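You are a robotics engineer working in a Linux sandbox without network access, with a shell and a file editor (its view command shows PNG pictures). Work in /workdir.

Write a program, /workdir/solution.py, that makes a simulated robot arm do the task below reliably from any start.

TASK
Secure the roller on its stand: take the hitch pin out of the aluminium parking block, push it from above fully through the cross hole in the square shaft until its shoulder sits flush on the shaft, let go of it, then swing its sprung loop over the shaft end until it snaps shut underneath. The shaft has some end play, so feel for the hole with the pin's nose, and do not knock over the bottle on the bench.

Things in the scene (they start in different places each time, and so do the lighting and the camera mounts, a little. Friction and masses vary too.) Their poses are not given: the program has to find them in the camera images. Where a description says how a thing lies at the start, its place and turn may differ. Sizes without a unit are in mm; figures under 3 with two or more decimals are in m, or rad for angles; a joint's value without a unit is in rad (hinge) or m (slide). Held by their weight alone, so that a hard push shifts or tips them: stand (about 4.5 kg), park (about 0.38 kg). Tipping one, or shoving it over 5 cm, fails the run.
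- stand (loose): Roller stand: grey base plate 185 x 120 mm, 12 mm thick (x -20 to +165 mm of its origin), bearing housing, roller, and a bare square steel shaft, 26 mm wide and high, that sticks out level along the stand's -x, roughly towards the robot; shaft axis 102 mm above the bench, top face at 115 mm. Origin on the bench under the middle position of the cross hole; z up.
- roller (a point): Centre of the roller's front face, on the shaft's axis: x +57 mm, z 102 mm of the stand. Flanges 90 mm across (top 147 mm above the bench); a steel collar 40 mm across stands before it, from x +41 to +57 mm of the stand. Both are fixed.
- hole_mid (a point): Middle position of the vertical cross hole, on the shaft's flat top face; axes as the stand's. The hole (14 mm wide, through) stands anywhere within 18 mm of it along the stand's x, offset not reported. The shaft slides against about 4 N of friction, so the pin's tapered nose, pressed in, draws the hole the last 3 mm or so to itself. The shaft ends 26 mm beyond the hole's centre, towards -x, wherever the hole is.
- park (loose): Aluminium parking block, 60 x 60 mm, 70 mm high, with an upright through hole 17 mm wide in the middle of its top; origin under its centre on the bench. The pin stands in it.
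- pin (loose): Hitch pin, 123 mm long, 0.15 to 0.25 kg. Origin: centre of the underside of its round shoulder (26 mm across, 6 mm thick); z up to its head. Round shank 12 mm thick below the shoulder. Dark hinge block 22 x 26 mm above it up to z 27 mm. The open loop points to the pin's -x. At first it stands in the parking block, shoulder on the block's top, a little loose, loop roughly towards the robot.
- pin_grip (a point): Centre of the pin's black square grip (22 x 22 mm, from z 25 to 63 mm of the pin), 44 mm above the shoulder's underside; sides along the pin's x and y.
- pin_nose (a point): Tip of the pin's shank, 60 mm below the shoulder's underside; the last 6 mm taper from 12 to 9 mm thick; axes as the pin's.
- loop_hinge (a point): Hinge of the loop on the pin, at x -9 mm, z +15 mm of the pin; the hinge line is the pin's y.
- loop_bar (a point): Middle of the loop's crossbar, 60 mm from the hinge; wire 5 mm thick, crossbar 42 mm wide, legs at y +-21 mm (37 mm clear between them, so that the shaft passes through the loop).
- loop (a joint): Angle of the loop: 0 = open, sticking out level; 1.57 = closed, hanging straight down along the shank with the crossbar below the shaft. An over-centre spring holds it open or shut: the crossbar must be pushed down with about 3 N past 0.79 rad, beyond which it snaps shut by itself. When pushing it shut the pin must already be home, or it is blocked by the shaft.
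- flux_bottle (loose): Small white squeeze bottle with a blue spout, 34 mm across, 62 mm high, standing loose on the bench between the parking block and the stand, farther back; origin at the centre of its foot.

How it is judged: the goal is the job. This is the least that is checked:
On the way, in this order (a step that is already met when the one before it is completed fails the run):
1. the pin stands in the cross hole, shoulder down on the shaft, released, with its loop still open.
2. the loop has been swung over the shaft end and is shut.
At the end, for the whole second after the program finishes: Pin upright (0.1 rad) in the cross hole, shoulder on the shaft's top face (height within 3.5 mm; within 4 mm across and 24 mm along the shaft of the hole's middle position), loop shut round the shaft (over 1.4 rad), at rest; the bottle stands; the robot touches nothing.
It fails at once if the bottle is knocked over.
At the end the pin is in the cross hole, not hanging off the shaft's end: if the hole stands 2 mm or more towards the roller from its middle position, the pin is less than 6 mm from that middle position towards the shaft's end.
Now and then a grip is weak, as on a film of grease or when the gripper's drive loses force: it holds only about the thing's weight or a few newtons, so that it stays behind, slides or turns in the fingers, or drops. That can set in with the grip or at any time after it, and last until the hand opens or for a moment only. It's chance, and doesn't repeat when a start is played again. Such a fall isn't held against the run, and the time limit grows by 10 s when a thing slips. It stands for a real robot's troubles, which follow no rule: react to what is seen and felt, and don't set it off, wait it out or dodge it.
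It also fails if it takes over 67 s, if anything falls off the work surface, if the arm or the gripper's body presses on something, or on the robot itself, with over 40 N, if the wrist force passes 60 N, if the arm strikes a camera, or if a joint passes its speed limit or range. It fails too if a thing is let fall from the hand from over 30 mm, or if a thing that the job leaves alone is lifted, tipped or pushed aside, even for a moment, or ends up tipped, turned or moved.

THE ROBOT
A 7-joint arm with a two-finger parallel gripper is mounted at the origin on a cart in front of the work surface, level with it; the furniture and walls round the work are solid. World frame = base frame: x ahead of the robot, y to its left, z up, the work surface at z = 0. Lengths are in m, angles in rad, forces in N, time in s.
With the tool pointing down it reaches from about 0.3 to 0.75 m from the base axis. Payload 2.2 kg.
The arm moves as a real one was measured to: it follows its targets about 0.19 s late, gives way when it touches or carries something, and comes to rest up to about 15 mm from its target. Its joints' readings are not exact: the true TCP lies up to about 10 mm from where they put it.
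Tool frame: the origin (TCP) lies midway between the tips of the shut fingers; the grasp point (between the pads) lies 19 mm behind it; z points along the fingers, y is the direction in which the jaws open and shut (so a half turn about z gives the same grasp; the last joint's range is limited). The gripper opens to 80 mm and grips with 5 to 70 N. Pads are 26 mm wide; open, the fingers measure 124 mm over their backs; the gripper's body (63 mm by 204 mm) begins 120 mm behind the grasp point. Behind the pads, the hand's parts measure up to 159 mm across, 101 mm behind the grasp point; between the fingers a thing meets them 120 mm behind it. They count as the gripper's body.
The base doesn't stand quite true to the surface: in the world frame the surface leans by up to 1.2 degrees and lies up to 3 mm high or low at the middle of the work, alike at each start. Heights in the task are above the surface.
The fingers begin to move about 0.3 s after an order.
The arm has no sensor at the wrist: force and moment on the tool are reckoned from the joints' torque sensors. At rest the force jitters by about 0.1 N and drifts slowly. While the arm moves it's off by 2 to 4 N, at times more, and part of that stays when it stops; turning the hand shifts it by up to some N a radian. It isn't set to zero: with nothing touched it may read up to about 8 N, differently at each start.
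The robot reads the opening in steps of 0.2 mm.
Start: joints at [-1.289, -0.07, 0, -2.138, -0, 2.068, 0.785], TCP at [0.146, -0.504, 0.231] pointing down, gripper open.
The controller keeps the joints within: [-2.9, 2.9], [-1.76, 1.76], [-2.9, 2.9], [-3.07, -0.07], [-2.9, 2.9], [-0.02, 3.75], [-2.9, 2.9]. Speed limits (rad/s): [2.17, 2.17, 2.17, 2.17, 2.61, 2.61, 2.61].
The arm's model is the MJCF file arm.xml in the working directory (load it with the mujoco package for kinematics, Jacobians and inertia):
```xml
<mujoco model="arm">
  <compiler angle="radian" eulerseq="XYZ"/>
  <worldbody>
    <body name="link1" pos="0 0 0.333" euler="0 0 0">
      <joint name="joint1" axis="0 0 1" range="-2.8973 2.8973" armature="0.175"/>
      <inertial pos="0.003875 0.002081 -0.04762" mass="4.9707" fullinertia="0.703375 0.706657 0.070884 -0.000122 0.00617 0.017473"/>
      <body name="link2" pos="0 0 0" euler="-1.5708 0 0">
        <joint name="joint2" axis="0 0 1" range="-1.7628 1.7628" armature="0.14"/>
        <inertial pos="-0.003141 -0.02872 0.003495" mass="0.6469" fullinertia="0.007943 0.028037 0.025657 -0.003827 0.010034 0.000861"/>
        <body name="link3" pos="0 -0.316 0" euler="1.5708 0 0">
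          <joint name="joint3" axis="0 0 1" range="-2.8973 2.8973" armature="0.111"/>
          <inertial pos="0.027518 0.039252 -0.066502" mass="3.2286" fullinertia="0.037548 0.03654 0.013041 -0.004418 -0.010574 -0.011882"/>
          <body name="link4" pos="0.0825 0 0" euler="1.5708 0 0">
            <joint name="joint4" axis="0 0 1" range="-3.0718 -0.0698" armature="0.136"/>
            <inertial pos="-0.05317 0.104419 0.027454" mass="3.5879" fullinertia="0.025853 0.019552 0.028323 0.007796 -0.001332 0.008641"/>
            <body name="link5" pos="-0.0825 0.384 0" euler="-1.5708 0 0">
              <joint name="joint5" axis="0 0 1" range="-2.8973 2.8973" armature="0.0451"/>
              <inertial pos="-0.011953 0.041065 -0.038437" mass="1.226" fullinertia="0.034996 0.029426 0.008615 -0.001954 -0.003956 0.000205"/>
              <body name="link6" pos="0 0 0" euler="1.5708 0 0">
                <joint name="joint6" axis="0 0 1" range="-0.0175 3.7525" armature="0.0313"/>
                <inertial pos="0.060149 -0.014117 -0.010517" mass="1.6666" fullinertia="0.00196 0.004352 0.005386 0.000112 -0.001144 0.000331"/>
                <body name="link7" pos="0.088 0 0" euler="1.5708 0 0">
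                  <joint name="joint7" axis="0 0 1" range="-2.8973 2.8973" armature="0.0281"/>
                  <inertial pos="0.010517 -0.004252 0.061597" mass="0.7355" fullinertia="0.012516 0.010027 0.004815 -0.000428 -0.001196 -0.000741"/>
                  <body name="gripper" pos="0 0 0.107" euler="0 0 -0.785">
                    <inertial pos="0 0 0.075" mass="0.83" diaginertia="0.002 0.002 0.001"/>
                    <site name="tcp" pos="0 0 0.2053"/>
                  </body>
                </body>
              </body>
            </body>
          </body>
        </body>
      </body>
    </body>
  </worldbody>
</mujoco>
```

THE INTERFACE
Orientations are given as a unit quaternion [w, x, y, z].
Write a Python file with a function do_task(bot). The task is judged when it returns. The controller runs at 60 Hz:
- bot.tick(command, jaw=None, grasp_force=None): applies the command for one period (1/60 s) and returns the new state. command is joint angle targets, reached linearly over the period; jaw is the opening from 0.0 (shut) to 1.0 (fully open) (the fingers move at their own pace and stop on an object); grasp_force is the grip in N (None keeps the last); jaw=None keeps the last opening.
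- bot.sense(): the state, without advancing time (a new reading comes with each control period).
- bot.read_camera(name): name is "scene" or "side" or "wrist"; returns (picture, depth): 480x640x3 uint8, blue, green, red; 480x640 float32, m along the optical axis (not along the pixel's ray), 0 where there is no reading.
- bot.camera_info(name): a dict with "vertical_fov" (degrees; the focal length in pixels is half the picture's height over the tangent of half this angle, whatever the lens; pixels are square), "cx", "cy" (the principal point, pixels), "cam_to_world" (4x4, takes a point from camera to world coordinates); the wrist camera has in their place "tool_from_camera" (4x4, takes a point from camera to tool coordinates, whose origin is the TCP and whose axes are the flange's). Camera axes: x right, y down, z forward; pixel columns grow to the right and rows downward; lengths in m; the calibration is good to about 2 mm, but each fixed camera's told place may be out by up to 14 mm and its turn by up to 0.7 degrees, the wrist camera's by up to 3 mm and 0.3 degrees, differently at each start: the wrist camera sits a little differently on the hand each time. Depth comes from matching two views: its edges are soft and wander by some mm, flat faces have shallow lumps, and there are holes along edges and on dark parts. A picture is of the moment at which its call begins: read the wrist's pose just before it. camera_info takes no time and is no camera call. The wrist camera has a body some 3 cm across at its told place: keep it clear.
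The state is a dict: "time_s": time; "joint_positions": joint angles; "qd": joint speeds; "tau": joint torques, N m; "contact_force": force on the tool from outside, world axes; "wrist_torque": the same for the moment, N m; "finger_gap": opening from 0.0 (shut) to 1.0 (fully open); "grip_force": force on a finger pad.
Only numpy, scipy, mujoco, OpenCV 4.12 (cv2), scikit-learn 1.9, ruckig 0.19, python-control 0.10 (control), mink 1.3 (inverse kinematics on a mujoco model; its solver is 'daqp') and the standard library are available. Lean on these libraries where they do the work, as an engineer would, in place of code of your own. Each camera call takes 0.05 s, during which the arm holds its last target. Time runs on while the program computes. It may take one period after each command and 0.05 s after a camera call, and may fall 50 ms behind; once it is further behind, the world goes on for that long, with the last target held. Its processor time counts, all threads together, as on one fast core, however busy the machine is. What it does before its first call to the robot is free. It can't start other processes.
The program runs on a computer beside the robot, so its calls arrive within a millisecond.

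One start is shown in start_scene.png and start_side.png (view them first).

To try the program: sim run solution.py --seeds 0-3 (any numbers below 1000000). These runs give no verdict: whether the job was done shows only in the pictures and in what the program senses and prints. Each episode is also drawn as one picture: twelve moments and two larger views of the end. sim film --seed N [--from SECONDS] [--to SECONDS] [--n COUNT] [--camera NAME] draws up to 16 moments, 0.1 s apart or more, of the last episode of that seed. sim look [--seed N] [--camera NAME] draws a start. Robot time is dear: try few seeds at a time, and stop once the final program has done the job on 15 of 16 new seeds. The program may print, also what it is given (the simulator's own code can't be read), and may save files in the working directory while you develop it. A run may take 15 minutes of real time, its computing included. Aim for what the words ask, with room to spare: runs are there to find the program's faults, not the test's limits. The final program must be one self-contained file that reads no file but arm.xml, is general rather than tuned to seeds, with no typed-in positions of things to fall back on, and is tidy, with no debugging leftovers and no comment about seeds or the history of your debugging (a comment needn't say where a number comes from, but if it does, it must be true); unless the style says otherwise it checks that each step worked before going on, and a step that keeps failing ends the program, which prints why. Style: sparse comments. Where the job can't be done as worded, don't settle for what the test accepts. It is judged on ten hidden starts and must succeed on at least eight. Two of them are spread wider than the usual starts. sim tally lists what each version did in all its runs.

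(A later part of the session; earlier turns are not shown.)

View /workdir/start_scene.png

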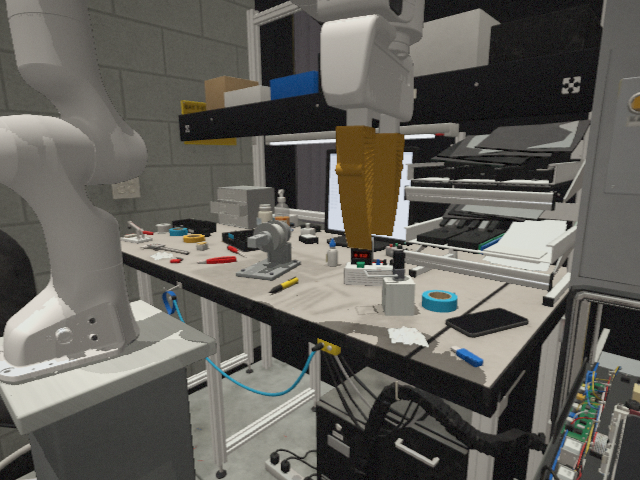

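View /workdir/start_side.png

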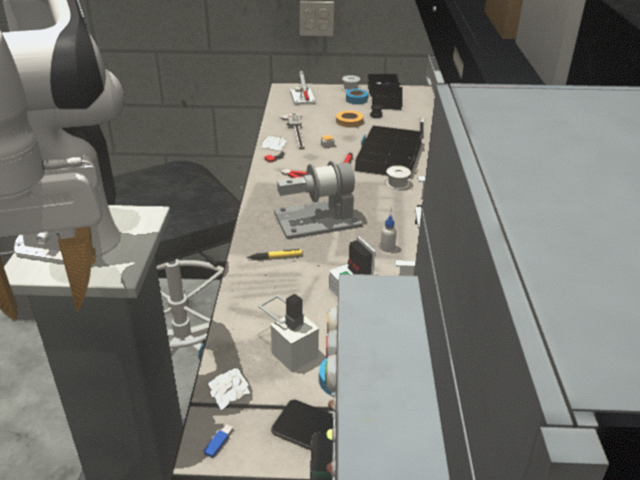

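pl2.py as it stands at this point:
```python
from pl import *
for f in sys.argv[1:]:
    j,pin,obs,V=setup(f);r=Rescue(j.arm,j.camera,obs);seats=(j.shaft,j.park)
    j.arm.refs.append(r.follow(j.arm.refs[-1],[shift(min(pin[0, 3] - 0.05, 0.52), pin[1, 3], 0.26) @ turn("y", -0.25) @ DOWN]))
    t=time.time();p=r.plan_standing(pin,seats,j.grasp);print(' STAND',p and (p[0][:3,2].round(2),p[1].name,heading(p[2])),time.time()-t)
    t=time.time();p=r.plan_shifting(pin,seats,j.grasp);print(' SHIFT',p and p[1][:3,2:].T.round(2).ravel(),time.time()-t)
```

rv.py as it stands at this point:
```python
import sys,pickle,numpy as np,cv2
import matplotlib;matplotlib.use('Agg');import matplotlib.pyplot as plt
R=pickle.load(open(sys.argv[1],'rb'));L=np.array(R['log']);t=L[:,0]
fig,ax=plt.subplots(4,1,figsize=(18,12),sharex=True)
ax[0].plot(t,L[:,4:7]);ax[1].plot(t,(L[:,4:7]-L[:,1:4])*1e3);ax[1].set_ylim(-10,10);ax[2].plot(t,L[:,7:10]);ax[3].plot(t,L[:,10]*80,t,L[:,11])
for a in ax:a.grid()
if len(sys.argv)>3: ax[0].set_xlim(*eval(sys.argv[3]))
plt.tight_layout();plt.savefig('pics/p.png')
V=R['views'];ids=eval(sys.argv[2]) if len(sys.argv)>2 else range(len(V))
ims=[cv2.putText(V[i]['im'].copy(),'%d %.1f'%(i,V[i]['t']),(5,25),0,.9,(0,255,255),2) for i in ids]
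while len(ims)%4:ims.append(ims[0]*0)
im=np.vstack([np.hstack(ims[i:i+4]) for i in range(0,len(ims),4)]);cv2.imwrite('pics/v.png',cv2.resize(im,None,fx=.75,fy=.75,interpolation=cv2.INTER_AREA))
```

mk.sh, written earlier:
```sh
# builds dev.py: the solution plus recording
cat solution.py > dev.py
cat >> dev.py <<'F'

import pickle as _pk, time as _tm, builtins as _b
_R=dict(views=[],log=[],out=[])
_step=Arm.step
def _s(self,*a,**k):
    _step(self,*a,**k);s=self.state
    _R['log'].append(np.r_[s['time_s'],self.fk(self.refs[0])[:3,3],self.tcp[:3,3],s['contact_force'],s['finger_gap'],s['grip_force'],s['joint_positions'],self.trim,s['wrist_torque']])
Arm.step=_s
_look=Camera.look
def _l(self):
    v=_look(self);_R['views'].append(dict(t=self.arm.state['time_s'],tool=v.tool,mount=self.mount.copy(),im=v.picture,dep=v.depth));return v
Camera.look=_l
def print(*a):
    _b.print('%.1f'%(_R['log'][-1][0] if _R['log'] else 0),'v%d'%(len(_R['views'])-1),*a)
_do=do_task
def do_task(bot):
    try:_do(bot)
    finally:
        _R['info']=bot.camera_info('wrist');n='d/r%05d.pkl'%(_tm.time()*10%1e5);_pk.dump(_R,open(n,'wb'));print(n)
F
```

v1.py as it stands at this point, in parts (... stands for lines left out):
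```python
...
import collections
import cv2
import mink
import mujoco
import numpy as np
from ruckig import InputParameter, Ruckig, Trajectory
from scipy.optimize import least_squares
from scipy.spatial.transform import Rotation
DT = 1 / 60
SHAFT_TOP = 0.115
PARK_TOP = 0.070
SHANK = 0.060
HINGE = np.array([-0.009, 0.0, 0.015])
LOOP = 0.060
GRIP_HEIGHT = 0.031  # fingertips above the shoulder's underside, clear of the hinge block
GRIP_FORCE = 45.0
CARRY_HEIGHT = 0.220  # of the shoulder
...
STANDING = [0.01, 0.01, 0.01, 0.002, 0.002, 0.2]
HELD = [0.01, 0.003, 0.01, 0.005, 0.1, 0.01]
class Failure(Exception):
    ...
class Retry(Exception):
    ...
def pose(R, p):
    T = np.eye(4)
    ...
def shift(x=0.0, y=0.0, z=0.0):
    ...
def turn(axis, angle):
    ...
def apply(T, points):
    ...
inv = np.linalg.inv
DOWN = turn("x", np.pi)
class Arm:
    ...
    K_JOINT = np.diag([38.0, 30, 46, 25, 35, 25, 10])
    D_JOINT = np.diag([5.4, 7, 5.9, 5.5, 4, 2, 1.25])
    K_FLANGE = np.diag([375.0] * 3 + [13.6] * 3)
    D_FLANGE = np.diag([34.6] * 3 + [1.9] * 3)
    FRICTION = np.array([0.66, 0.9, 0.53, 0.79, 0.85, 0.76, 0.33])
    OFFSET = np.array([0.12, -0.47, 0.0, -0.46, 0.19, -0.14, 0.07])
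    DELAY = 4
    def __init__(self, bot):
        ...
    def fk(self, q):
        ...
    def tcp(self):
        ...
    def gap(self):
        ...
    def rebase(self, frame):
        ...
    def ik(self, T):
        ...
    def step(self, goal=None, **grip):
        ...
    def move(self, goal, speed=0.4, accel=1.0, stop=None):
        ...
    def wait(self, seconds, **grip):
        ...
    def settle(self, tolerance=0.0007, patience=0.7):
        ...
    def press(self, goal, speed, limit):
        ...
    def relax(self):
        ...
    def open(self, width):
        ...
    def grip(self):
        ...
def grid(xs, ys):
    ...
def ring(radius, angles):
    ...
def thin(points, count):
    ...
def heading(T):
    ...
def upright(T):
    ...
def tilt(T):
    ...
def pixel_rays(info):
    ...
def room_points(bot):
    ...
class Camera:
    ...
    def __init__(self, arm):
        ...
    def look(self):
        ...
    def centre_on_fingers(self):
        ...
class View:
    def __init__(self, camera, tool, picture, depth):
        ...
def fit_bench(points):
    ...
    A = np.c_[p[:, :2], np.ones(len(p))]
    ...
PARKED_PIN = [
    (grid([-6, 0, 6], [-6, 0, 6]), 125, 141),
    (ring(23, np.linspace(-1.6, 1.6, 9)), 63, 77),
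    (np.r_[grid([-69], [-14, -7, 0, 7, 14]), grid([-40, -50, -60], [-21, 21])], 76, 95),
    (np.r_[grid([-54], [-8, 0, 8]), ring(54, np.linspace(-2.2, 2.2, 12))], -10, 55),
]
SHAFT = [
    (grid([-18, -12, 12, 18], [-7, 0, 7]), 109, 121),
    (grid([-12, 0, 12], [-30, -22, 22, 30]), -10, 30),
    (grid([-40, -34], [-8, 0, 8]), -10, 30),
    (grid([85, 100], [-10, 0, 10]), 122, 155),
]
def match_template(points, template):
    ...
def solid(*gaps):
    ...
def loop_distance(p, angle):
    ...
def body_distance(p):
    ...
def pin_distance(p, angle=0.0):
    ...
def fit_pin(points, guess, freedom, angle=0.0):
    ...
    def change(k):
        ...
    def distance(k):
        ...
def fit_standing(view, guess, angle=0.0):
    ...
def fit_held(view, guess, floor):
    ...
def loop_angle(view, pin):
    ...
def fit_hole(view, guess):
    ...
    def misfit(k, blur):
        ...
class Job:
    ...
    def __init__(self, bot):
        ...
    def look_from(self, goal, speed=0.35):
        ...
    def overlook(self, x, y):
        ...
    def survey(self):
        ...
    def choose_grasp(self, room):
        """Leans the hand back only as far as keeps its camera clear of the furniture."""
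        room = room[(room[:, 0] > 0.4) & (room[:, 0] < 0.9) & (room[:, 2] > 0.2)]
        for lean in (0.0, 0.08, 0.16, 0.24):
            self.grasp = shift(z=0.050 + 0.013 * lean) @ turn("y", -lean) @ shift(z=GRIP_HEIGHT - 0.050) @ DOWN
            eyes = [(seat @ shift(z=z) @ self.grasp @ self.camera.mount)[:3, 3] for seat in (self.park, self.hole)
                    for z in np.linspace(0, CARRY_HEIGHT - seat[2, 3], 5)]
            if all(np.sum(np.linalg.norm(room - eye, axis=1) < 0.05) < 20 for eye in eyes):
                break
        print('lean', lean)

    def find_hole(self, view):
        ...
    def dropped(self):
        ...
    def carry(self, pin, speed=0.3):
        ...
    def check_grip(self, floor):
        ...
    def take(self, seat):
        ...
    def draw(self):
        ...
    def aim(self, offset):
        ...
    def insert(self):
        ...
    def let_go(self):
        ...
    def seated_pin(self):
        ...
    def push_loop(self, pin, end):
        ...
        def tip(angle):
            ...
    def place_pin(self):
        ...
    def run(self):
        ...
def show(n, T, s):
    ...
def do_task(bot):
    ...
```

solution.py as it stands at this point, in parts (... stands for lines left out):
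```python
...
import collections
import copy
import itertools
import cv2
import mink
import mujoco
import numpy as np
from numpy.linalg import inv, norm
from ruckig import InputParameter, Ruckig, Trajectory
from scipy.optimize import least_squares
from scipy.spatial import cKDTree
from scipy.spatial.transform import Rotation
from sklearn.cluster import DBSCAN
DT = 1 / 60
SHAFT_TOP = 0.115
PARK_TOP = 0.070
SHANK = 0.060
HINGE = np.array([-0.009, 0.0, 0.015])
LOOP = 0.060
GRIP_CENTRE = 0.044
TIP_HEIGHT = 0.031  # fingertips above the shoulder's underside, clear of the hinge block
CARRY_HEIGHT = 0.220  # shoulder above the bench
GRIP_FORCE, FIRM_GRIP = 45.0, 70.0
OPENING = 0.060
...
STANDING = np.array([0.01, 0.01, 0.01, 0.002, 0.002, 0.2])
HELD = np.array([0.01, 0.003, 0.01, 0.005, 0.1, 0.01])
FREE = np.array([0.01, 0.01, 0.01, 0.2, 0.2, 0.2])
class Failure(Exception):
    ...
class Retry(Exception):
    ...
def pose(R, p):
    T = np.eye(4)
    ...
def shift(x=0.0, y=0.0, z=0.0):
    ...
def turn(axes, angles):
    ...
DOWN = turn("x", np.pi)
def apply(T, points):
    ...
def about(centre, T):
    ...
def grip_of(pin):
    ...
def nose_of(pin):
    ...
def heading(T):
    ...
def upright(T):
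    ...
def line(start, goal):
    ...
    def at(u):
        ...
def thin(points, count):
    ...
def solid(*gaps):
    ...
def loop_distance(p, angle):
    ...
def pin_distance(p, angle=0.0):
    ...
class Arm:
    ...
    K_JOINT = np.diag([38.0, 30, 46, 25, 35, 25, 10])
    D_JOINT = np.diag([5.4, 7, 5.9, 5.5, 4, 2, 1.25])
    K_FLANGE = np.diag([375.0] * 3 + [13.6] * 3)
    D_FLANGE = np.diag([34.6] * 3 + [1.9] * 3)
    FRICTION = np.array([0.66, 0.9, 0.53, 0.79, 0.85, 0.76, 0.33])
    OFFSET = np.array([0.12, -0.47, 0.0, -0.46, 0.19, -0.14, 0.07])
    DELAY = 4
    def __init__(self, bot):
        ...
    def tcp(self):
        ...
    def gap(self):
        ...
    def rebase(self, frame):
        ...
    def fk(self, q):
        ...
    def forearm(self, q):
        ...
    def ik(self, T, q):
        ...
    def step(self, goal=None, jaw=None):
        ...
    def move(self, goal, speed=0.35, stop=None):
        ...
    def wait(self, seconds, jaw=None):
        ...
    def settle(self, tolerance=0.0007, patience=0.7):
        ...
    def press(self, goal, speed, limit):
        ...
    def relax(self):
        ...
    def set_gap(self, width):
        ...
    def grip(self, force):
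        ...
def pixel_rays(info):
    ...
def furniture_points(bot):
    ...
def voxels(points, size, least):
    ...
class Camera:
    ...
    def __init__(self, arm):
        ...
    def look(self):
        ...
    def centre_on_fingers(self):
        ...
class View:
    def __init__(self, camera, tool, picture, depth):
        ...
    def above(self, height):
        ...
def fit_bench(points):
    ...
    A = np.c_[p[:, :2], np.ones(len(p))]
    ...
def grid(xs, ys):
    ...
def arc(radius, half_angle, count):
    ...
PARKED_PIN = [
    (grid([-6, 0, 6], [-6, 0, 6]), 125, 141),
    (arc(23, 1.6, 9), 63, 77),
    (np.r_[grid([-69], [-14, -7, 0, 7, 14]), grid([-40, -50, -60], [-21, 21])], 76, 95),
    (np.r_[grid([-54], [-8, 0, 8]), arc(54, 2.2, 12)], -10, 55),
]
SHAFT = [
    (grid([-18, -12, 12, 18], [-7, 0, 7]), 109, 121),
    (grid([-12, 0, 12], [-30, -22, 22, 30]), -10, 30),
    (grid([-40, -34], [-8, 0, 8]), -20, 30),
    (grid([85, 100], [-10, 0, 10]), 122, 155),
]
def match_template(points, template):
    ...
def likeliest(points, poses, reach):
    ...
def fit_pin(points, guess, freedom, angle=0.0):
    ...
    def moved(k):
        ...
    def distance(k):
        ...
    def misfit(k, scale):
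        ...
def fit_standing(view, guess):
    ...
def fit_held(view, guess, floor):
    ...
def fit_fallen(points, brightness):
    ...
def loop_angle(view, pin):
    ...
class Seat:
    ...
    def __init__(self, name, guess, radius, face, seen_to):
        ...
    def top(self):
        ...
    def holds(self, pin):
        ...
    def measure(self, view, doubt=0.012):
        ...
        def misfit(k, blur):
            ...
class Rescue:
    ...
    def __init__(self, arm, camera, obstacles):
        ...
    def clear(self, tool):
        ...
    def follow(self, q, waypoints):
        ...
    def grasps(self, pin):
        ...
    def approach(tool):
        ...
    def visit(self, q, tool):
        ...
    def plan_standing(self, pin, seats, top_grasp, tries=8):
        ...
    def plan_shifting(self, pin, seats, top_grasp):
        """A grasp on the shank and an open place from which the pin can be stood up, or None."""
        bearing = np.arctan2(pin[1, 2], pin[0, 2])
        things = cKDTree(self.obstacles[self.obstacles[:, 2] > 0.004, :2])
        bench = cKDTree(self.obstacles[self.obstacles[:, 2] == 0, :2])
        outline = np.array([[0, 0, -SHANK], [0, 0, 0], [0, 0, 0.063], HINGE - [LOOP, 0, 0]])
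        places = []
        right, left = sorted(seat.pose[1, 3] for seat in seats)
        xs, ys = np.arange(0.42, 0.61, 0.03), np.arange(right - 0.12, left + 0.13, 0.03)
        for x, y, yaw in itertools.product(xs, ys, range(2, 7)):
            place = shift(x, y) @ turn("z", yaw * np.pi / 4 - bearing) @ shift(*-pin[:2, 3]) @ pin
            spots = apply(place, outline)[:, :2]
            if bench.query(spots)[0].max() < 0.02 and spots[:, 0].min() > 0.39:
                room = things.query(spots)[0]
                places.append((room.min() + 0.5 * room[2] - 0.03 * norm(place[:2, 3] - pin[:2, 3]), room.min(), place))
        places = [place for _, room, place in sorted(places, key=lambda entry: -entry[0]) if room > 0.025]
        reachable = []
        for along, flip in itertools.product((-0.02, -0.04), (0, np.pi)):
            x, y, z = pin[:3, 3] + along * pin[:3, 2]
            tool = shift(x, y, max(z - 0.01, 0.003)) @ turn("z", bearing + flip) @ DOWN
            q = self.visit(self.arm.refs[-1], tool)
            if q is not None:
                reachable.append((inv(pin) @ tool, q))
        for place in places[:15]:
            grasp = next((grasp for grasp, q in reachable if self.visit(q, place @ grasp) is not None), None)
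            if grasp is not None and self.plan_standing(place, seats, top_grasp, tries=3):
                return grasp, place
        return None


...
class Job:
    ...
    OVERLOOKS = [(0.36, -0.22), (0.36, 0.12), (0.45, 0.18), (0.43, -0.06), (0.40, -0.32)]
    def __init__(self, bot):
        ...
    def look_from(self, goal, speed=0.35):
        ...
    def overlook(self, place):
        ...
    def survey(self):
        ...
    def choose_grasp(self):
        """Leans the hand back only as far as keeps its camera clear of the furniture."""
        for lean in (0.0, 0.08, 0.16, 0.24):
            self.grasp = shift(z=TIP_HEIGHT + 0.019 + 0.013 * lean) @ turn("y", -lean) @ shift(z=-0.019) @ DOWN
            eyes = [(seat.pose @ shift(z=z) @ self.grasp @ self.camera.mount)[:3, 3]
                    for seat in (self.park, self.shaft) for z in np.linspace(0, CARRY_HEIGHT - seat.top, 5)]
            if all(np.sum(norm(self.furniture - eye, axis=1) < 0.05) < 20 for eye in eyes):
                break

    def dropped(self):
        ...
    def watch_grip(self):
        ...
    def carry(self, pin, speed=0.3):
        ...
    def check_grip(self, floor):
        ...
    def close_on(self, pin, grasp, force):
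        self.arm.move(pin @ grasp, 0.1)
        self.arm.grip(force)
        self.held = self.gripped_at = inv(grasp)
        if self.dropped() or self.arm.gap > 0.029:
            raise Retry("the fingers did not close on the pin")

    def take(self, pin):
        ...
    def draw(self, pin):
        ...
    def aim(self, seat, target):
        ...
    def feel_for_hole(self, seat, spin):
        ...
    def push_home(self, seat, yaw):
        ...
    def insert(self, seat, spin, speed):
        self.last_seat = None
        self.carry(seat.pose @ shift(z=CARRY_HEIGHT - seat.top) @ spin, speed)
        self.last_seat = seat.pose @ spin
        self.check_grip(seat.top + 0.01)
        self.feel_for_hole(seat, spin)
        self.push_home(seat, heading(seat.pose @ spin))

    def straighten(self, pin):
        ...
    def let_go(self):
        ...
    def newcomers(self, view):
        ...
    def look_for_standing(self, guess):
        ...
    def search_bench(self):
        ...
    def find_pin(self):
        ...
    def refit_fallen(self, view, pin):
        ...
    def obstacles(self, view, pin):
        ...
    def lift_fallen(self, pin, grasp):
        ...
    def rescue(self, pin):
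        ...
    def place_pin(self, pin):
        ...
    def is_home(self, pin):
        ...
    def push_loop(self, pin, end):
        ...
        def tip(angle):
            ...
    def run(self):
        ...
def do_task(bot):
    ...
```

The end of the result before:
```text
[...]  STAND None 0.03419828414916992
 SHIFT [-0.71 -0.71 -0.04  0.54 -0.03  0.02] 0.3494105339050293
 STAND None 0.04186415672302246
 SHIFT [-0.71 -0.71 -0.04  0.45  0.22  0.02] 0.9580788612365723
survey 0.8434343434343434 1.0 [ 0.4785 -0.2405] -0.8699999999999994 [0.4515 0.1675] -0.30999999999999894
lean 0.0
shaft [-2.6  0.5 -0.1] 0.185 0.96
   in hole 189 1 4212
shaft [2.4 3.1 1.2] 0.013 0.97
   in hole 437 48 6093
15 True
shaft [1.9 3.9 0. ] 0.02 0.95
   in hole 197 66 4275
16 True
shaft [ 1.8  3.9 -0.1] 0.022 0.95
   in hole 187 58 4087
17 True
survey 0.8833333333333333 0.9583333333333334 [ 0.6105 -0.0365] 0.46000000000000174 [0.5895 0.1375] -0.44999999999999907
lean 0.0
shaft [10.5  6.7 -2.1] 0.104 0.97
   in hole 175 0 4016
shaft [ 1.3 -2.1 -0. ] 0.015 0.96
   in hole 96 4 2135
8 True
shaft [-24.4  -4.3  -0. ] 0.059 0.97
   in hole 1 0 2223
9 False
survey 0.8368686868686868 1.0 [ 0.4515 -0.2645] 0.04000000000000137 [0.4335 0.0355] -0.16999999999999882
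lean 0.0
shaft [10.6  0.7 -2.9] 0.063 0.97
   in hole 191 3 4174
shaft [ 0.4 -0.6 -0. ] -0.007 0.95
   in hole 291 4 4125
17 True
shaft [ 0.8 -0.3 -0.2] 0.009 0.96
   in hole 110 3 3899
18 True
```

```bash
cd /workdir; python - <<'E'
s=open('work.py').read()
s=s.replace("in_hole.mean() < 0.35","in_hole.mean() < 0.45")
s=s.replace("itertools.product((-0.02, -0.04), (0, np.pi))","itertools.product((-0.02, -0.04, 0.047), (0, np.pi))").replace("self.arm.gap > 0.029","self.arm.gap > 0.032")
s=s.replace("A grasp on the shank and an open place","A grasp from above and an open place")
s=s.replace("        self.check_grip(seat.top + 0.01)\n","        view, _ = self.check_grip(seat.top + 0.01)\n        seat.measure(view)\n")
a=s.index('        """Leans the hand back');b=s.index("        print('lean', lean)")
s=s[:a]+'''        """Leans the hand back only as far as keeps its camera and body clear of the furniture."""
        extremes = np.array([self.camera.mount[:3, 3], (0, -0.08, -0.17), (0, 0.08, -0.17)])
        furniture = cKDTree(self.furniture)
        for lean in (0.0, 0.08, 0.16, 0.24):
            self.grasp = shift(z=TIP_HEIGHT + 0.019 + 0.013 * lean) @ turn("y", -lean) @ shift(z=-0.019) @ DOWN
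            swept = np.vstack([apply(seat.pose @ shift(z=z) @ self.grasp, extremes) for seat in (self.park, self.shaft)
                               for z in np.linspace(0, CARRY_HEIGHT - seat.top, 5)])
            if furniture.query_ball_point(swept, 0.05, return_length=True).max() < 20:
                break
'''+s[b:]
open('work.py','w').write(s)
E
sh mk.sh; python pl2.py d/r8762690.pkl | grep -E "STAND|SHIFT"; awk 'length>120' solution.py; grep -n "print\|show" solution.py; wc -l solution.py; sed -n '/^class Job/,$p' solution.py
```

```bash
cd /workdir; sim run solution.py --seeds 100-107
```

```text
 STAND None 0.07351112365722656
 SHIFT [-0.   -1.   -0.04  0.42 -0.17  0.02] 0.21423649787902832
710:            print("The pin is felt but not seen in the fingers; going on by touch.")
919:                print("Trying again:", reason)
964:                print("The pin is seated and its loop is shut.")
975:        print("Stopped:", reason)
975 solution.py
class Job:
    """Poses are in the bench's frame, except `held` (the pin in the tool) and `grasp` (the tool on the pin)."""

    OVERLOOKS = [(0.36, -0.22), (0.36, 0.12), (0.45, 0.18), (0.43, -0.06), (0.40, -0.32)]

    def __init__(self, bot):
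        self.arm = Arm(bot)
        self.camera = Camera(self.arm)
        self.furniture = self.scenery = self.park = self.shaft = self.grasp = self.held = self.gripped_at = None
        self.last_seat = None  # where the pin would stand if it were let go now

    def look_from(self, goal, speed=0.35):
        self.arm.move(goal, speed)
        self.arm.settle(0.002)
        return self.camera.look()

    def overlook(self, place):
        return self.look_from(shift(*place, 0.40) @ turn("y", -0.42) @ DOWN, 0.4)

    def survey(self):
        """Finds the bench, the cross hole and the parked pin; returns the pin's pose."""
        self.camera.centre_on_fingers()
        points = np.vstack([self.overlook(place).points for place in self.OVERLOOKS[:2]])
        self.furniture = furniture_points(self.arm.bot)
        bench = fit_bench(points)
        self.arm.rebase(bench)
        points = apply(inv(bench), points)
        for place in self.OVERLOOKS[2:] + [None]:
            pin, pin_score = match_template(points[::2], PARKED_PIN)
            hole, hole_score = match_template(points[::2], SHAFT)
            if min(pin_score, hole_score) > 0.7 or place is None:
                break
            points = np.vstack([points, self.overlook(place).points])
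        if min(pin_score, hole_score) < 0.45:
            raise Failure("the parked pin was not found" if pin_score < hole_score else "the shaft was not found")
        pin = pin @ shift(z=PARK_TOP)
        self.park = Seat("block", pin, 0.0085, (0.03, 0.03, 0.03), 0.045)
        self.shaft = Seat("shaft", hole @ shift(z=SHAFT_TOP), 0.007, (0.026, 1.0, 0.013), 0.022)
        parked = (points[:, 2] > PARK_TOP + 0.005) & (norm(points - grip_of(pin), axis=1) < 0.09)
        parked[parked] = pin_distance(apply(inv(pin), points[parked])) < 0.015
        self.scenery = points[~parked & (points[:, 2] < 0.2)]
        self.choose_grasp()
        for back in (0.02, 0.035, 0.01):
            view = self.look_from(self.shaft.pose @ shift(-back, 0, 0.07) @ self.grasp, 0.3)
            if self.shaft.measure(view, doubt=0.03):
                return pin
        raise Failure("the cross hole was not found")

    def choose_grasp(self):
        """Leans the hand back only as far as keeps its camera and body clear of the furniture."""
        extremes = np.array([self.camera.mount[:3, 3], (0, -0.08, -0.17), (0, 0.08, -0.17)])
        furniture = cKDTree(self.furniture)
        for lean in (0.0, 0.08, 0.16, 0.24):
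            self.grasp = shift(z=TIP_HEIGHT + 0.019 + 0.013 * lean) @ turn("y", -lean) @ shift(z=-0.019) @ DOWN
            swept = np.vstack([apply(seat.pose @ shift(z=z) @ self.grasp, extremes) for seat in (self.park, self.shaft)
                               for z in np.linspace(0, CARRY_HEIGHT - seat.top, 5)])
            if furniture.query_ball_point(swept, 0.05, return_length=True).max() < 20:
                break

    def dropped(self):
        return self.arm.gap < 0.006

    def watch_grip(self):
        """Squeezes harder when the pads lose force; returns whether the pin is gone."""
        if self.arm.state["grip_force"] < 0.8 * GRIP_FORCE:
            self.arm.squeeze = FIRM_GRIP
        return self.dropped()

    def carry(self, pin, speed=0.3):
        if not self.arm.move(pin @ inv(self.held), speed, stop=self.watch_grip):
            raise Retry("the pin has left the fingers")

    def check_grip(self, floor):
        """Measures the pin in the hand; returns the view and how far the nose has moved in the hand."""
        for _ in range(3):
            view = self.camera.look()
            held = fit_held(view, self.gripped_at, floor)
            if self.dropped():
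                raise Retry("the pin has left the fingers")
            if held is not None:
                self.held = held
                break
            self.arm.wait(0.2)
        else:
            print("The pin is felt but not seen in the fingers; going on by touch.")
        slip = norm(nose_of(self.held) - nose_of(self.gripped_at))
        if slip > 0.004:
            self.arm.squeeze = FIRM_GRIP
        return view, slip

    def close_on(self, pin, grasp, force):
        self.arm.move(pin @ grasp, 0.1)
        self.arm.grip(force)
        self.held = self.gripped_at = inv(grasp)
        if self.dropped() or self.arm.gap > 0.032:
            raise Retry("the fingers did not close on the pin")

    def take(self, pin):
        """Grips the pin that stands at about this pose; returns its measured pose."""
        arm, pin = self.arm, upright(pin)
        self.last_seat = None
        arm.step(jaw=OPENING / 0.08)
        if norm((arm.goal - pin)[:2, 3]) > 0.04:
            arm.move(pin @ shift(z=0.19 - pin[2, 3]) @ self.grasp)
        pin = fit_standing(self.look_from(pin @ shift(z=0.05) @ self.grasp), pin)
        if pin is None:
            raise Retry("the pin is not standing where expected")
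        self.last_seat = pin
        arm.set_gap(OPENING)
        if arm.press(pin @ self.grasp, 0.1, 12):
            raise Retry("the fingers met something on the way down")
        arm.settle()
        closer = fit_standing(self.camera.look(), pin)
        pin = pin if closer is None else closer
        self.close_on(pin, self.grasp, GRIP_FORCE)
        return pin

    def draw(self, pin):
        """Takes the pin out of the block, and puts it back if it slides in the fingers."""
        pin = self.take(pin)
        self.park.pose = shift(*pin[:3, 3]) @ turn("z", heading(self.park.pose))
        for height in (0.02, CARRY_HEIGHT - PARK_TOP):
            self.carry(pin @ shift(z=height))
            if self.check_grip(self.park.top)[1] > 0.005:
                if (self.arm.tcp @ self.held)[2, 3] - SHANK > self.park.top - 0.005:
                    self.feel_for_hole(self.park, turn("z", heading(pin) - heading(self.park.pose)))
                self.push_home(self.park, heading(pin))
                raise Retry("the pin slid in the fingers")

    def aim(self, seat, target):
        """Brings the nose just over the hole, seeing both in one picture."""
        for _ in range(4):
            self.carry(seat.pose @ shift(z=SHANK + 0.008) @ target, 0.2)
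            self.arm.settle(patience=0.4)
            view, _ = self.check_grip(seat.top)
            seat.measure(view)
            miss = nose_of(inv(seat.pose @ target) @ view.tool @ self.held)
            if norm(miss[:2]) < 0.003:
                return

    def feel_for_hole(self, seat, spin):
        """Probes lightly with the nose, round the place where the hole is seen, until it goes in."""
        for offset in 0.003 * np.array([(0, 0), (1, 0), (-1, 0), (0, 1), (0, -1), (2, 0), (-2, 0)]):
            target = shift(*offset) @ spin
            self.aim(seat, target)
            self.carry(seat.pose @ shift(z=SHANK + 0.004) @ target)
            self.arm.press(seat.pose @ shift(z=SHANK - 0.018) @ target @ inv(self.held), 0.03, 7)
            view, _ = self.check_grip(seat.top)
            nose = nose_of(inv(seat.pose) @ view.tool @ self.held)
            if nose[2] < -0.004 and norm(nose[:2]) < 0.008:
                return
            self.arm.relax()
            self.carry(shift(z=0.005 - min(nose[2], 0)) @ view.tool @ self.held)
        raise Failure(f"the nose does not find the hole in the {seat.name}")

    def push_home(self, seat, yaw):
        arm = self.arm
        self.last_seat = shift(*seat.pose[:3, 3]) @ turn("z", yaw)
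        for limit in (7, 12, 18):
            below = shift(*(arm.tcp @ self.held)[:2, 3], seat.top - 0.03) @ turn("z", yaw)
            arm.press(below @ inv(self.held), 0.04, limit)
            view, _ = self.check_grip(seat.top)
            arm.relax()
            if (view.tool @ self.held)[2, 3] - seat.top < 0.002:
                return
        raise Failure(f"the pin jams in the {seat.name}")

    def insert(self, seat, spin, speed):
        self.last_seat = None
        self.carry(seat.pose @ shift(z=CARRY_HEIGHT - seat.top) @ spin, speed)
        self.last_seat = seat.pose @ spin
        view, _ = self.check_grip(seat.top + 0.01)
        seat.measure(view)
        self.feel_for_hole(seat, spin)
        self.push_home(seat, heading(seat.pose @ spin))

    def straighten(self, pin):
        """Turns a pin that stands in the shaft until its loop lines up with it."""
        pin = self.take(pin)
        self.carry(shift(*pin[:2, 3], pin[2, 3] + 0.004) @ turn("z", heading(self.shaft.pose)), 0.2)
        self.push_home(self.shaft, heading(self.shaft.pose))

    def let_go(self):
        arm = self.arm
        arm.set_gap(0.044)
        arm.move(arm.goal @ shift(z=-0.05))
        if arm.goal[2, 2] > -0.95 or arm.goal[2, 3] < 0.14:
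            arm.move(shift(z=0.08) @ arm.goal)
        arm.step(jaw=OPENING / 0.08)

    def newcomers(self, view):
        """Marks the view's points that were not part of the scenery at the start."""
        p = self.scenery[self.scenery[:, 2] > 0.002]
        x, y, z = view.points.T
        (x0, y0), (x1, y1) = np.sort([self.park.pose[:2, 3], self.shaft.pose[:2, 3]], axis=0)
        new = (z > 0.004) & (z < 0.24) & (x > x0 - 0.2) & (x < x1 + 0.16) & (y > y0 - 0.2) & (y < y1 + 0.22)
        new[new] = cKDTree(p).query(view.points[new], distance_upper_bound=0.004)[0] > 0.004
        return new

    def look_for_standing(self, guess):
        """The pin's pose and its loop's angle if it stands near `guess`, else a pair of None."""
        view = self.look_from(guess @ shift(-0.025, 0, 0.055) @ self.grasp, 0.3)
        pin = fit_standing(view, guess)
        return pin, None if pin is None else loop_angle(view, pin)

    def search_bench(self):
        arm = self.arm
        arm.move(shift(z=max(0, 0.26 - arm.goal[2, 3])) @ arm.goal)
        arm.step(jaw=1.0)
        for place in [(0.38, np.clip(arm.goal[1, 3], -0.22, 0.12))] + self.OVERLOOKS:
            view = self.overlook(place)
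            new = self.newcomers(view)
            pin = fit_fallen(view.points[new], view.brightness[new])
            if pin is not None:
                return pin
        raise Failure("the pin fell and was not found")

    def find_pin(self):
        """The pin's pose and, if it stands in a seat, its loop's angle."""
        if self.last_seat is not None:
            pin, angle = self.look_for_standing(self.last_seat)
            if pin is not None:
                return pin, angle
        pin = self.search_bench()
        if self.shaft.holds(pin) or self.park.holds(pin):
            closer, angle = self.look_for_standing(upright(pin))
            if closer is not None:
                return closer, angle
        return pin, None

    def refit_fallen(self, view, pin):
        closer, quality = fit_pin(view.points[self.newcomers(view)], pin, FREE)
        if quality < 0.6:
            raise Retry("the fallen pin is not seen from close by")
        return closer

    def obstacles(self, view, pin):
        """Everything but the pin. Low things are taken from the new view, as the fall may have moved them."""
        p = view.above(0.005)
        p = p[(p[:, 2] < 0.2) & (pin_distance(apply(inv(pin), p)) > 0.012)]
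        heights = self.scenery[:, 2]
        return np.vstack([voxels(p, 0.007, 15), voxels(self.scenery[heights > 0.03], 0.007, 8),
                          voxels(self.scenery[abs(heights) < 0.002], 0.02, 20) * [1, 1, 0],
                          voxels(self.furniture, 0.02, 6)])

    def lift_fallen(self, pin, grasp):
        arm, way = self.arm, Rescue.approach(pin @ grasp)
        arm.step(jaw=0.5)
        arm.move(way[0], 0.3)
        pin = self.refit_fallen(self.look_from(way[1], 0.3), pin)
        arm.move(pin @ grasp @ shift(z=-0.02), 0.2)
        arm.press(pin @ grasp, 0.06, 8)
        self.close_on(pin, grasp, FIRM_GRIP)
        for tool in way[::-1]:
            self.carry(tool @ self.held)

    def rescue(self, pin):
        """Stands a fallen pin in a seat or, if it lies too cramped for that, lays it down in the open."""
        view = self.look_from(shift(min(pin[0, 3] - 0.05, 0.52), pin[1, 3], 0.26) @ turn("y", -0.25) @ DOWN)
        self.last_seat = None
        pin = self.refit_fallen(view, pin)
        planner, seats = Rescue(self.arm, self.camera, self.obstacles(view, pin)), (self.shaft, self.park)
        if plan := planner.plan_standing(pin, seats, self.grasp):
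            grasp, seat, spin = plan
            self.lift_fallen(pin, grasp)
            view = self.camera.look()
            held, quality = fit_pin(apply(inv(view.tool), view.above(0.15)), self.held, FREE)
            if quality > 0.7:
                self.held = self.gripped_at = held
            # The joints' errors differ with the hand tilted, so what is measured there stays in a copy.
            self.insert(copy.copy(seat), spin, 0.25)
        elif plan := planner.plan_shifting(pin, seats, self.grasp):
            grasp, place = plan
            self.lift_fallen(pin, grasp)
            self.carry(Rescue.approach(place @ grasp)[0] @ self.held)
            self.carry(shift(z=0.02) @ place)
            self.arm.press(shift(z=-0.004) @ place @ grasp, 0.05, 5)
            self.arm.relax()
        else:
            raise Failure("the fallen pin lies where the hand can't pick it up")

    def place_pin(self, pin):
        """Works until the pin stands released in the shaft, in line with it; returns its pose and loop angle."""
        for _ in range(6):
            try:
                if self.shaft.holds(pin):
                    self.straighten(pin)
                elif self.park.holds(pin):
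                    self.draw(pin)
                    self.insert(self.shaft, np.eye(4), 0.4)
                else:
                    self.rescue(pin)
            except Retry as reason:
                print("Trying again:", reason)
                self.arm.relax()
            self.let_go()
            pin, angle = self.find_pin()
            if self.is_home(pin):
                return pin, angle
        raise Failure("the pin could not be seated in the shaft")

    def is_home(self, pin):
        if pin is None or not self.shaft.holds(pin):
            return False
        offset = inv(self.shaft.pose) @ pin
        return abs(offset[1, 3]) < 0.004 and abs(offset[2, 3]) < 0.0025 and abs(heading(offset)) < 0.12

    def push_loop(self, pin, end):
        """Leads the crossbar along its arc with the shut fingertips."""
        arm = self.arm

        def tip(angle):
            return pin @ shift(*HINGE) @ shift(-LOOP * np.cos(angle) - 0.003, 0, -LOOP * np.sin(angle)) @ DOWN

        above = shift(z=0.065) @ tip(0)
        arm.step(jaw=0.0)
        arm.move(above)
        arm.set_gap(0.0)
        arm.move(tip(-0.15), 0.2)
        rest, arm.touching = arm.force.copy(), True
        for angle in np.linspace(-0.15, end, 100):
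            arm.step(tip(angle))
            if norm(arm.force - rest) > 14:
                break
        arm.wait(0.2)
        arm.move(shift(z=0.02) @ tip(min(angle, 0.5)), 0.15)
        arm.touching = False
        arm.move(above)
        arm.step(jaw=OPENING / 0.08)

    def run(self):
        pin, angle = self.place_pin(self.survey())
        if angle is not None and angle > 1.4:
            raise Failure("the pin is seated, but its loop fell shut before it could be swung")
        for end in (1.05, 1.1, 1.15):
            self.push_loop(pin, end)
            pin, angle = self.look_for_standing(self.shaft.pose)
            if pin is not None and self.shaft.holds(pin) and angle is not None and angle > 1.4:
                print("The pin is seated and its loop is shut.")
                return
            if not self.is_home(pin):
                pin, angle = self.place_pin(self.search_bench() if pin is None else pin)
        raise Failure("the loop does not snap shut")


def do_task(bot):
    try:
        Job(bot).run()
    except Failure as reason:
        print("Stopped:", reason)
```

```text
seed 100: ran (25.86 s, 0.12 s of it while the program computed)
  peaks (forces smoothed over 0.04 s; joint_speed as a share of its limit): {'wrist_N': 7.3, 'joint_speed': 0.74}
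  printed:
    The pin is seated and its loop is shut.
seed 101: ran (25.77 s, 0.09 s of it while the program computed)
  peaks (forces smoothed over 0.04 s; joint_speed as a share of its limit): {'wrist_N': 8.52, 'joint_speed': 0.74}
  printed:
    The pin is seated and its loop is shut.
seed 102: ran (26.36 s, 0.09 s of it while the program computed)
  peaks (forces smoothed over 0.04 s; joint_speed as a share of its limit): {'wrist_N': 8.32, 'joint_speed': 0.74}
  printed:
    The pin is seated and its loop is shut.
seed 103: ran (32.32 s, 0.59 s of it while the program computed)
  peaks (forces smoothed over 0.04 s; joint_speed as a share of its limit): {'wrist_N': 7.37, 'joint_speed': 0.74}
  printed:
    The pin is seated and its loop is shut.
seed 104: ran (25.66 s, 0.16 s of it while the program computed)
  peaks (forces smoothed over 0.04 s; joint_speed as a share of its limit): {'wrist_N': 7.7, 'joint_speed': 0.74}
  printed:
    The pin is seated and its loop is shut.
seed 105: ran (26.72 s, 0.13 s of it while the program computed)
  peaks (forces smoothed over 0.04 s; joint_speed as a share of its limit): {'wrist_N': 7.05, 'joint_speed': 0.74}
  printed:
    The pin is seated and its loop is shut.
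seed 106: ran (26.96 s, 0.21 s of it while the program computed)
  peaks (forces smoothed over 0.04 s; joint_speed as a share of its limit): {'wrist_N': 6.83, 'joint_speed': 0.74}
  printed:
    The pin is seated and its loop is shut.
seed 107: ran (27.05 s, 0.13 s of it while the program computed)
  peaks (forces smoothed over 0.04 s; joint_speed as a share of its limit): {'wrist_N': 9.57, 'joint_speed': 0.74}
  printed:
    The pin is seated and its loop is shut.
seed 100 drawn, picture: /workdir/pics/film_41_100.png
seed 101 drawn, picture: /workdir/pics/film_41_101.png
seed 102 drawn, picture: /workdir/pics/film_41_102.png
seed 103 drawn, picture: /workdir/pics/film_41_103.png
seed 104 drawn, picture: /workdir/pics/film_41_104.png
seed 105 drawn, picture: /workdir/pics/film_41_105.png
seed 106 drawn, picture: /workdir/pics/film_41_106.png
seed 107 drawn, picture: /workdir/pics/film_41_107.png
8 run
```

View /workdir/pics/film_41_103.png

```bash
cd /workdir; sim run dev.py --seeds 103 | tee o.txt;  python rv.py $(grep -o 'd/r.*pkl' o.txt) "range(1,9)"
```

View /workdir/pics/v.png

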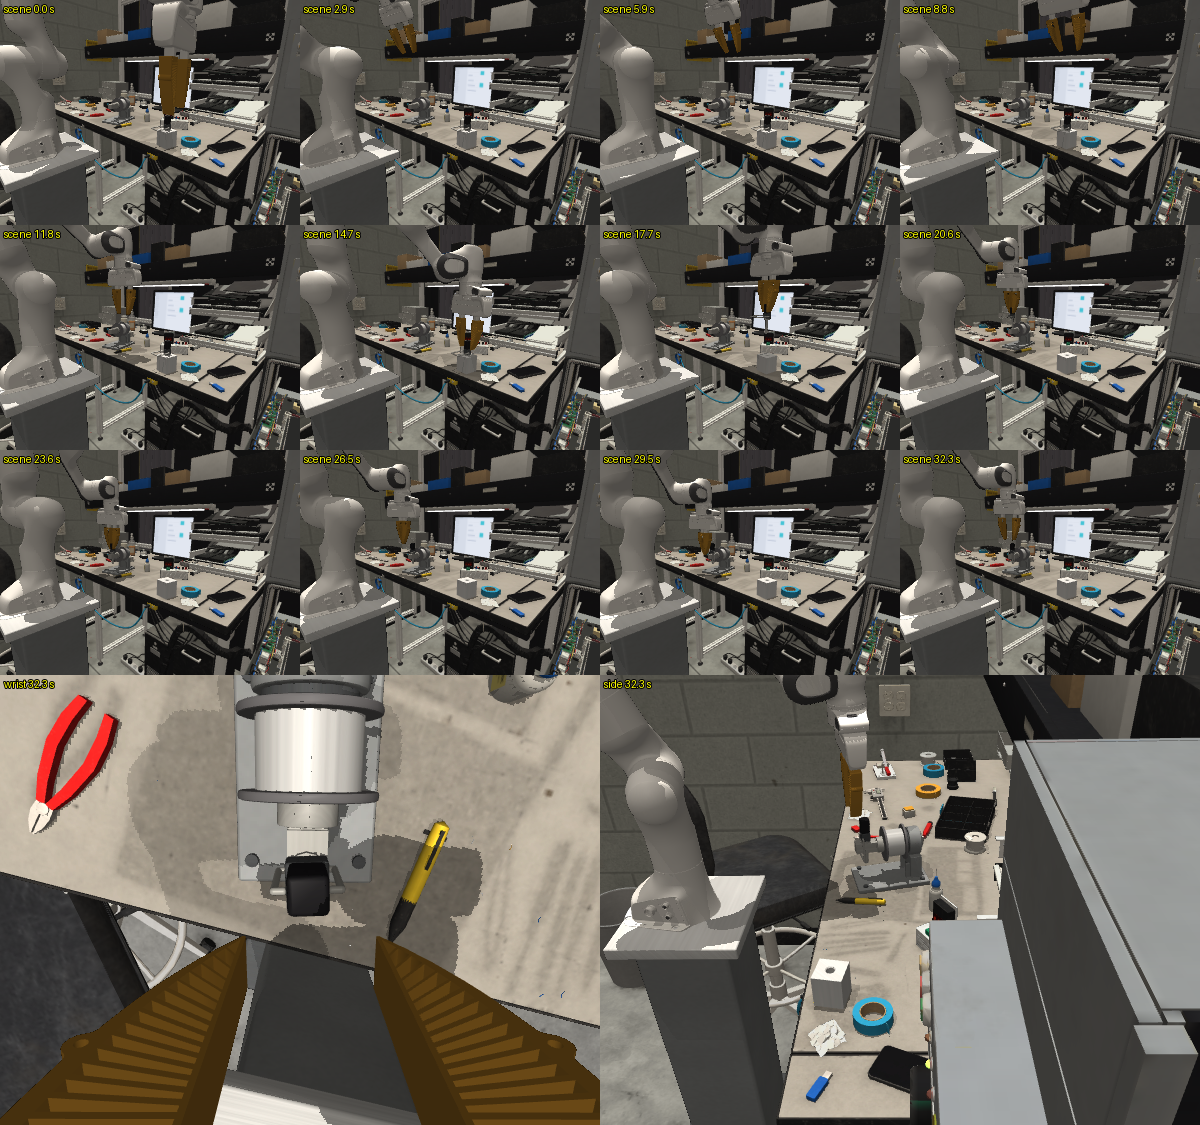

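```text
seed 103: ran (32.42 s, 0.63 s of it while the program computed)
  peaks (forces smoothed over 0.04 s; joint_speed as a share of its limit): {'wrist_N': 7.58, 'joint_speed': 0.74}
  printed:
    3.5 v2 survey 0.553030303030303 1.0 [ 0.3795 -0.3155] -0.09999999999999874 [0.4275 0.1195] 0.04000000000000137
    4.7 v3 survey 0.553030303030303 1.0 [ 0.3795 -0.3155] -0.09999999999999874 [0.4215 0.1165] 0.11000000000000144
    6.2 v4 survey 0.6363636363636364 1.0 [ 0.3795 -0.3155] -0.09999999999999874 [0.4215 0.1195] 0.11000000000000144
    8.1 v5 survey 0.9217171717171717 1.0 [ 0.3795 -0.3245] -0.23999999999999888 [0.4215 0.1195] 0.11000000000000144
    8.1 v5 lean 0.0
    11.0 v6 shaft [ 8.4  1.1 -0.6] [0.  0.  6.7] 0.97
    11.0 v6    in hole 194 1 4193
    13.8 v7 standing [-0.5  4.   0. ] [-0.2 -0.1  2.5] 0.94
    14.8 v8 standing [ 0.1  0.4 -0.1] [-0.2  0.1  0.1] 0.96
    16.4 v9 held [-0.1 -1.2  0.3] [-0.   0.1  0. ] 0.96
    17.3 v10 held [ 0.  -0.2  0.3] [-0.1 -0.  -0.3] 0.96
    19.1 v11 held [-0.  -0.4  0.3] [-0.   0.1  0.1] 0.96
    19.1 v11 shaft [ 0.4 -0.7 -0.1] [0.  0.  1.3] 0.94
    19.1 v11    in hole 284 5 4116
    20.2 v12 held [-0.  -0.5  0.3] [-0.   0.1 -0.1] 0.97
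    20.2 v12 shaft [-0.   0.2 -0. ] [0.  0.  0.3] 0.96
    20.2 v12    in hole 69 2 3911
    20.2 v12 nose [0.1 0.1 7.3]
    21.6 v13 held [ 0.  -0.5  0.3] [0.  0.1 0. ] 0.97
    21.6 v13 probe [ -0.6   0.3 -17.7]
    23.0 v14 held [-0.3 -0.4  0.5] [-0.1  0.4 -0.3] 0.99
    23.4 v14 height 0.00019708483145949862
    25.3 v15 standing [-0.6 -0.2  0.1] [-0.  -0.1  0. ] 0.94
    25.3 v15 loop 0.0 838
    31.0 v16 standing [-1.6  0.5  0.1] [ 0.  -0.1 -0.5] 0.96
    31.0 v16 loop 1.6 240
    31.0 v16 The pin is seated and its loop is shut.
    31.0 v16 d/r9336954.pkl
seed 103 drawn, picture: /workdir/pics/film_42_103.png
1 run
```

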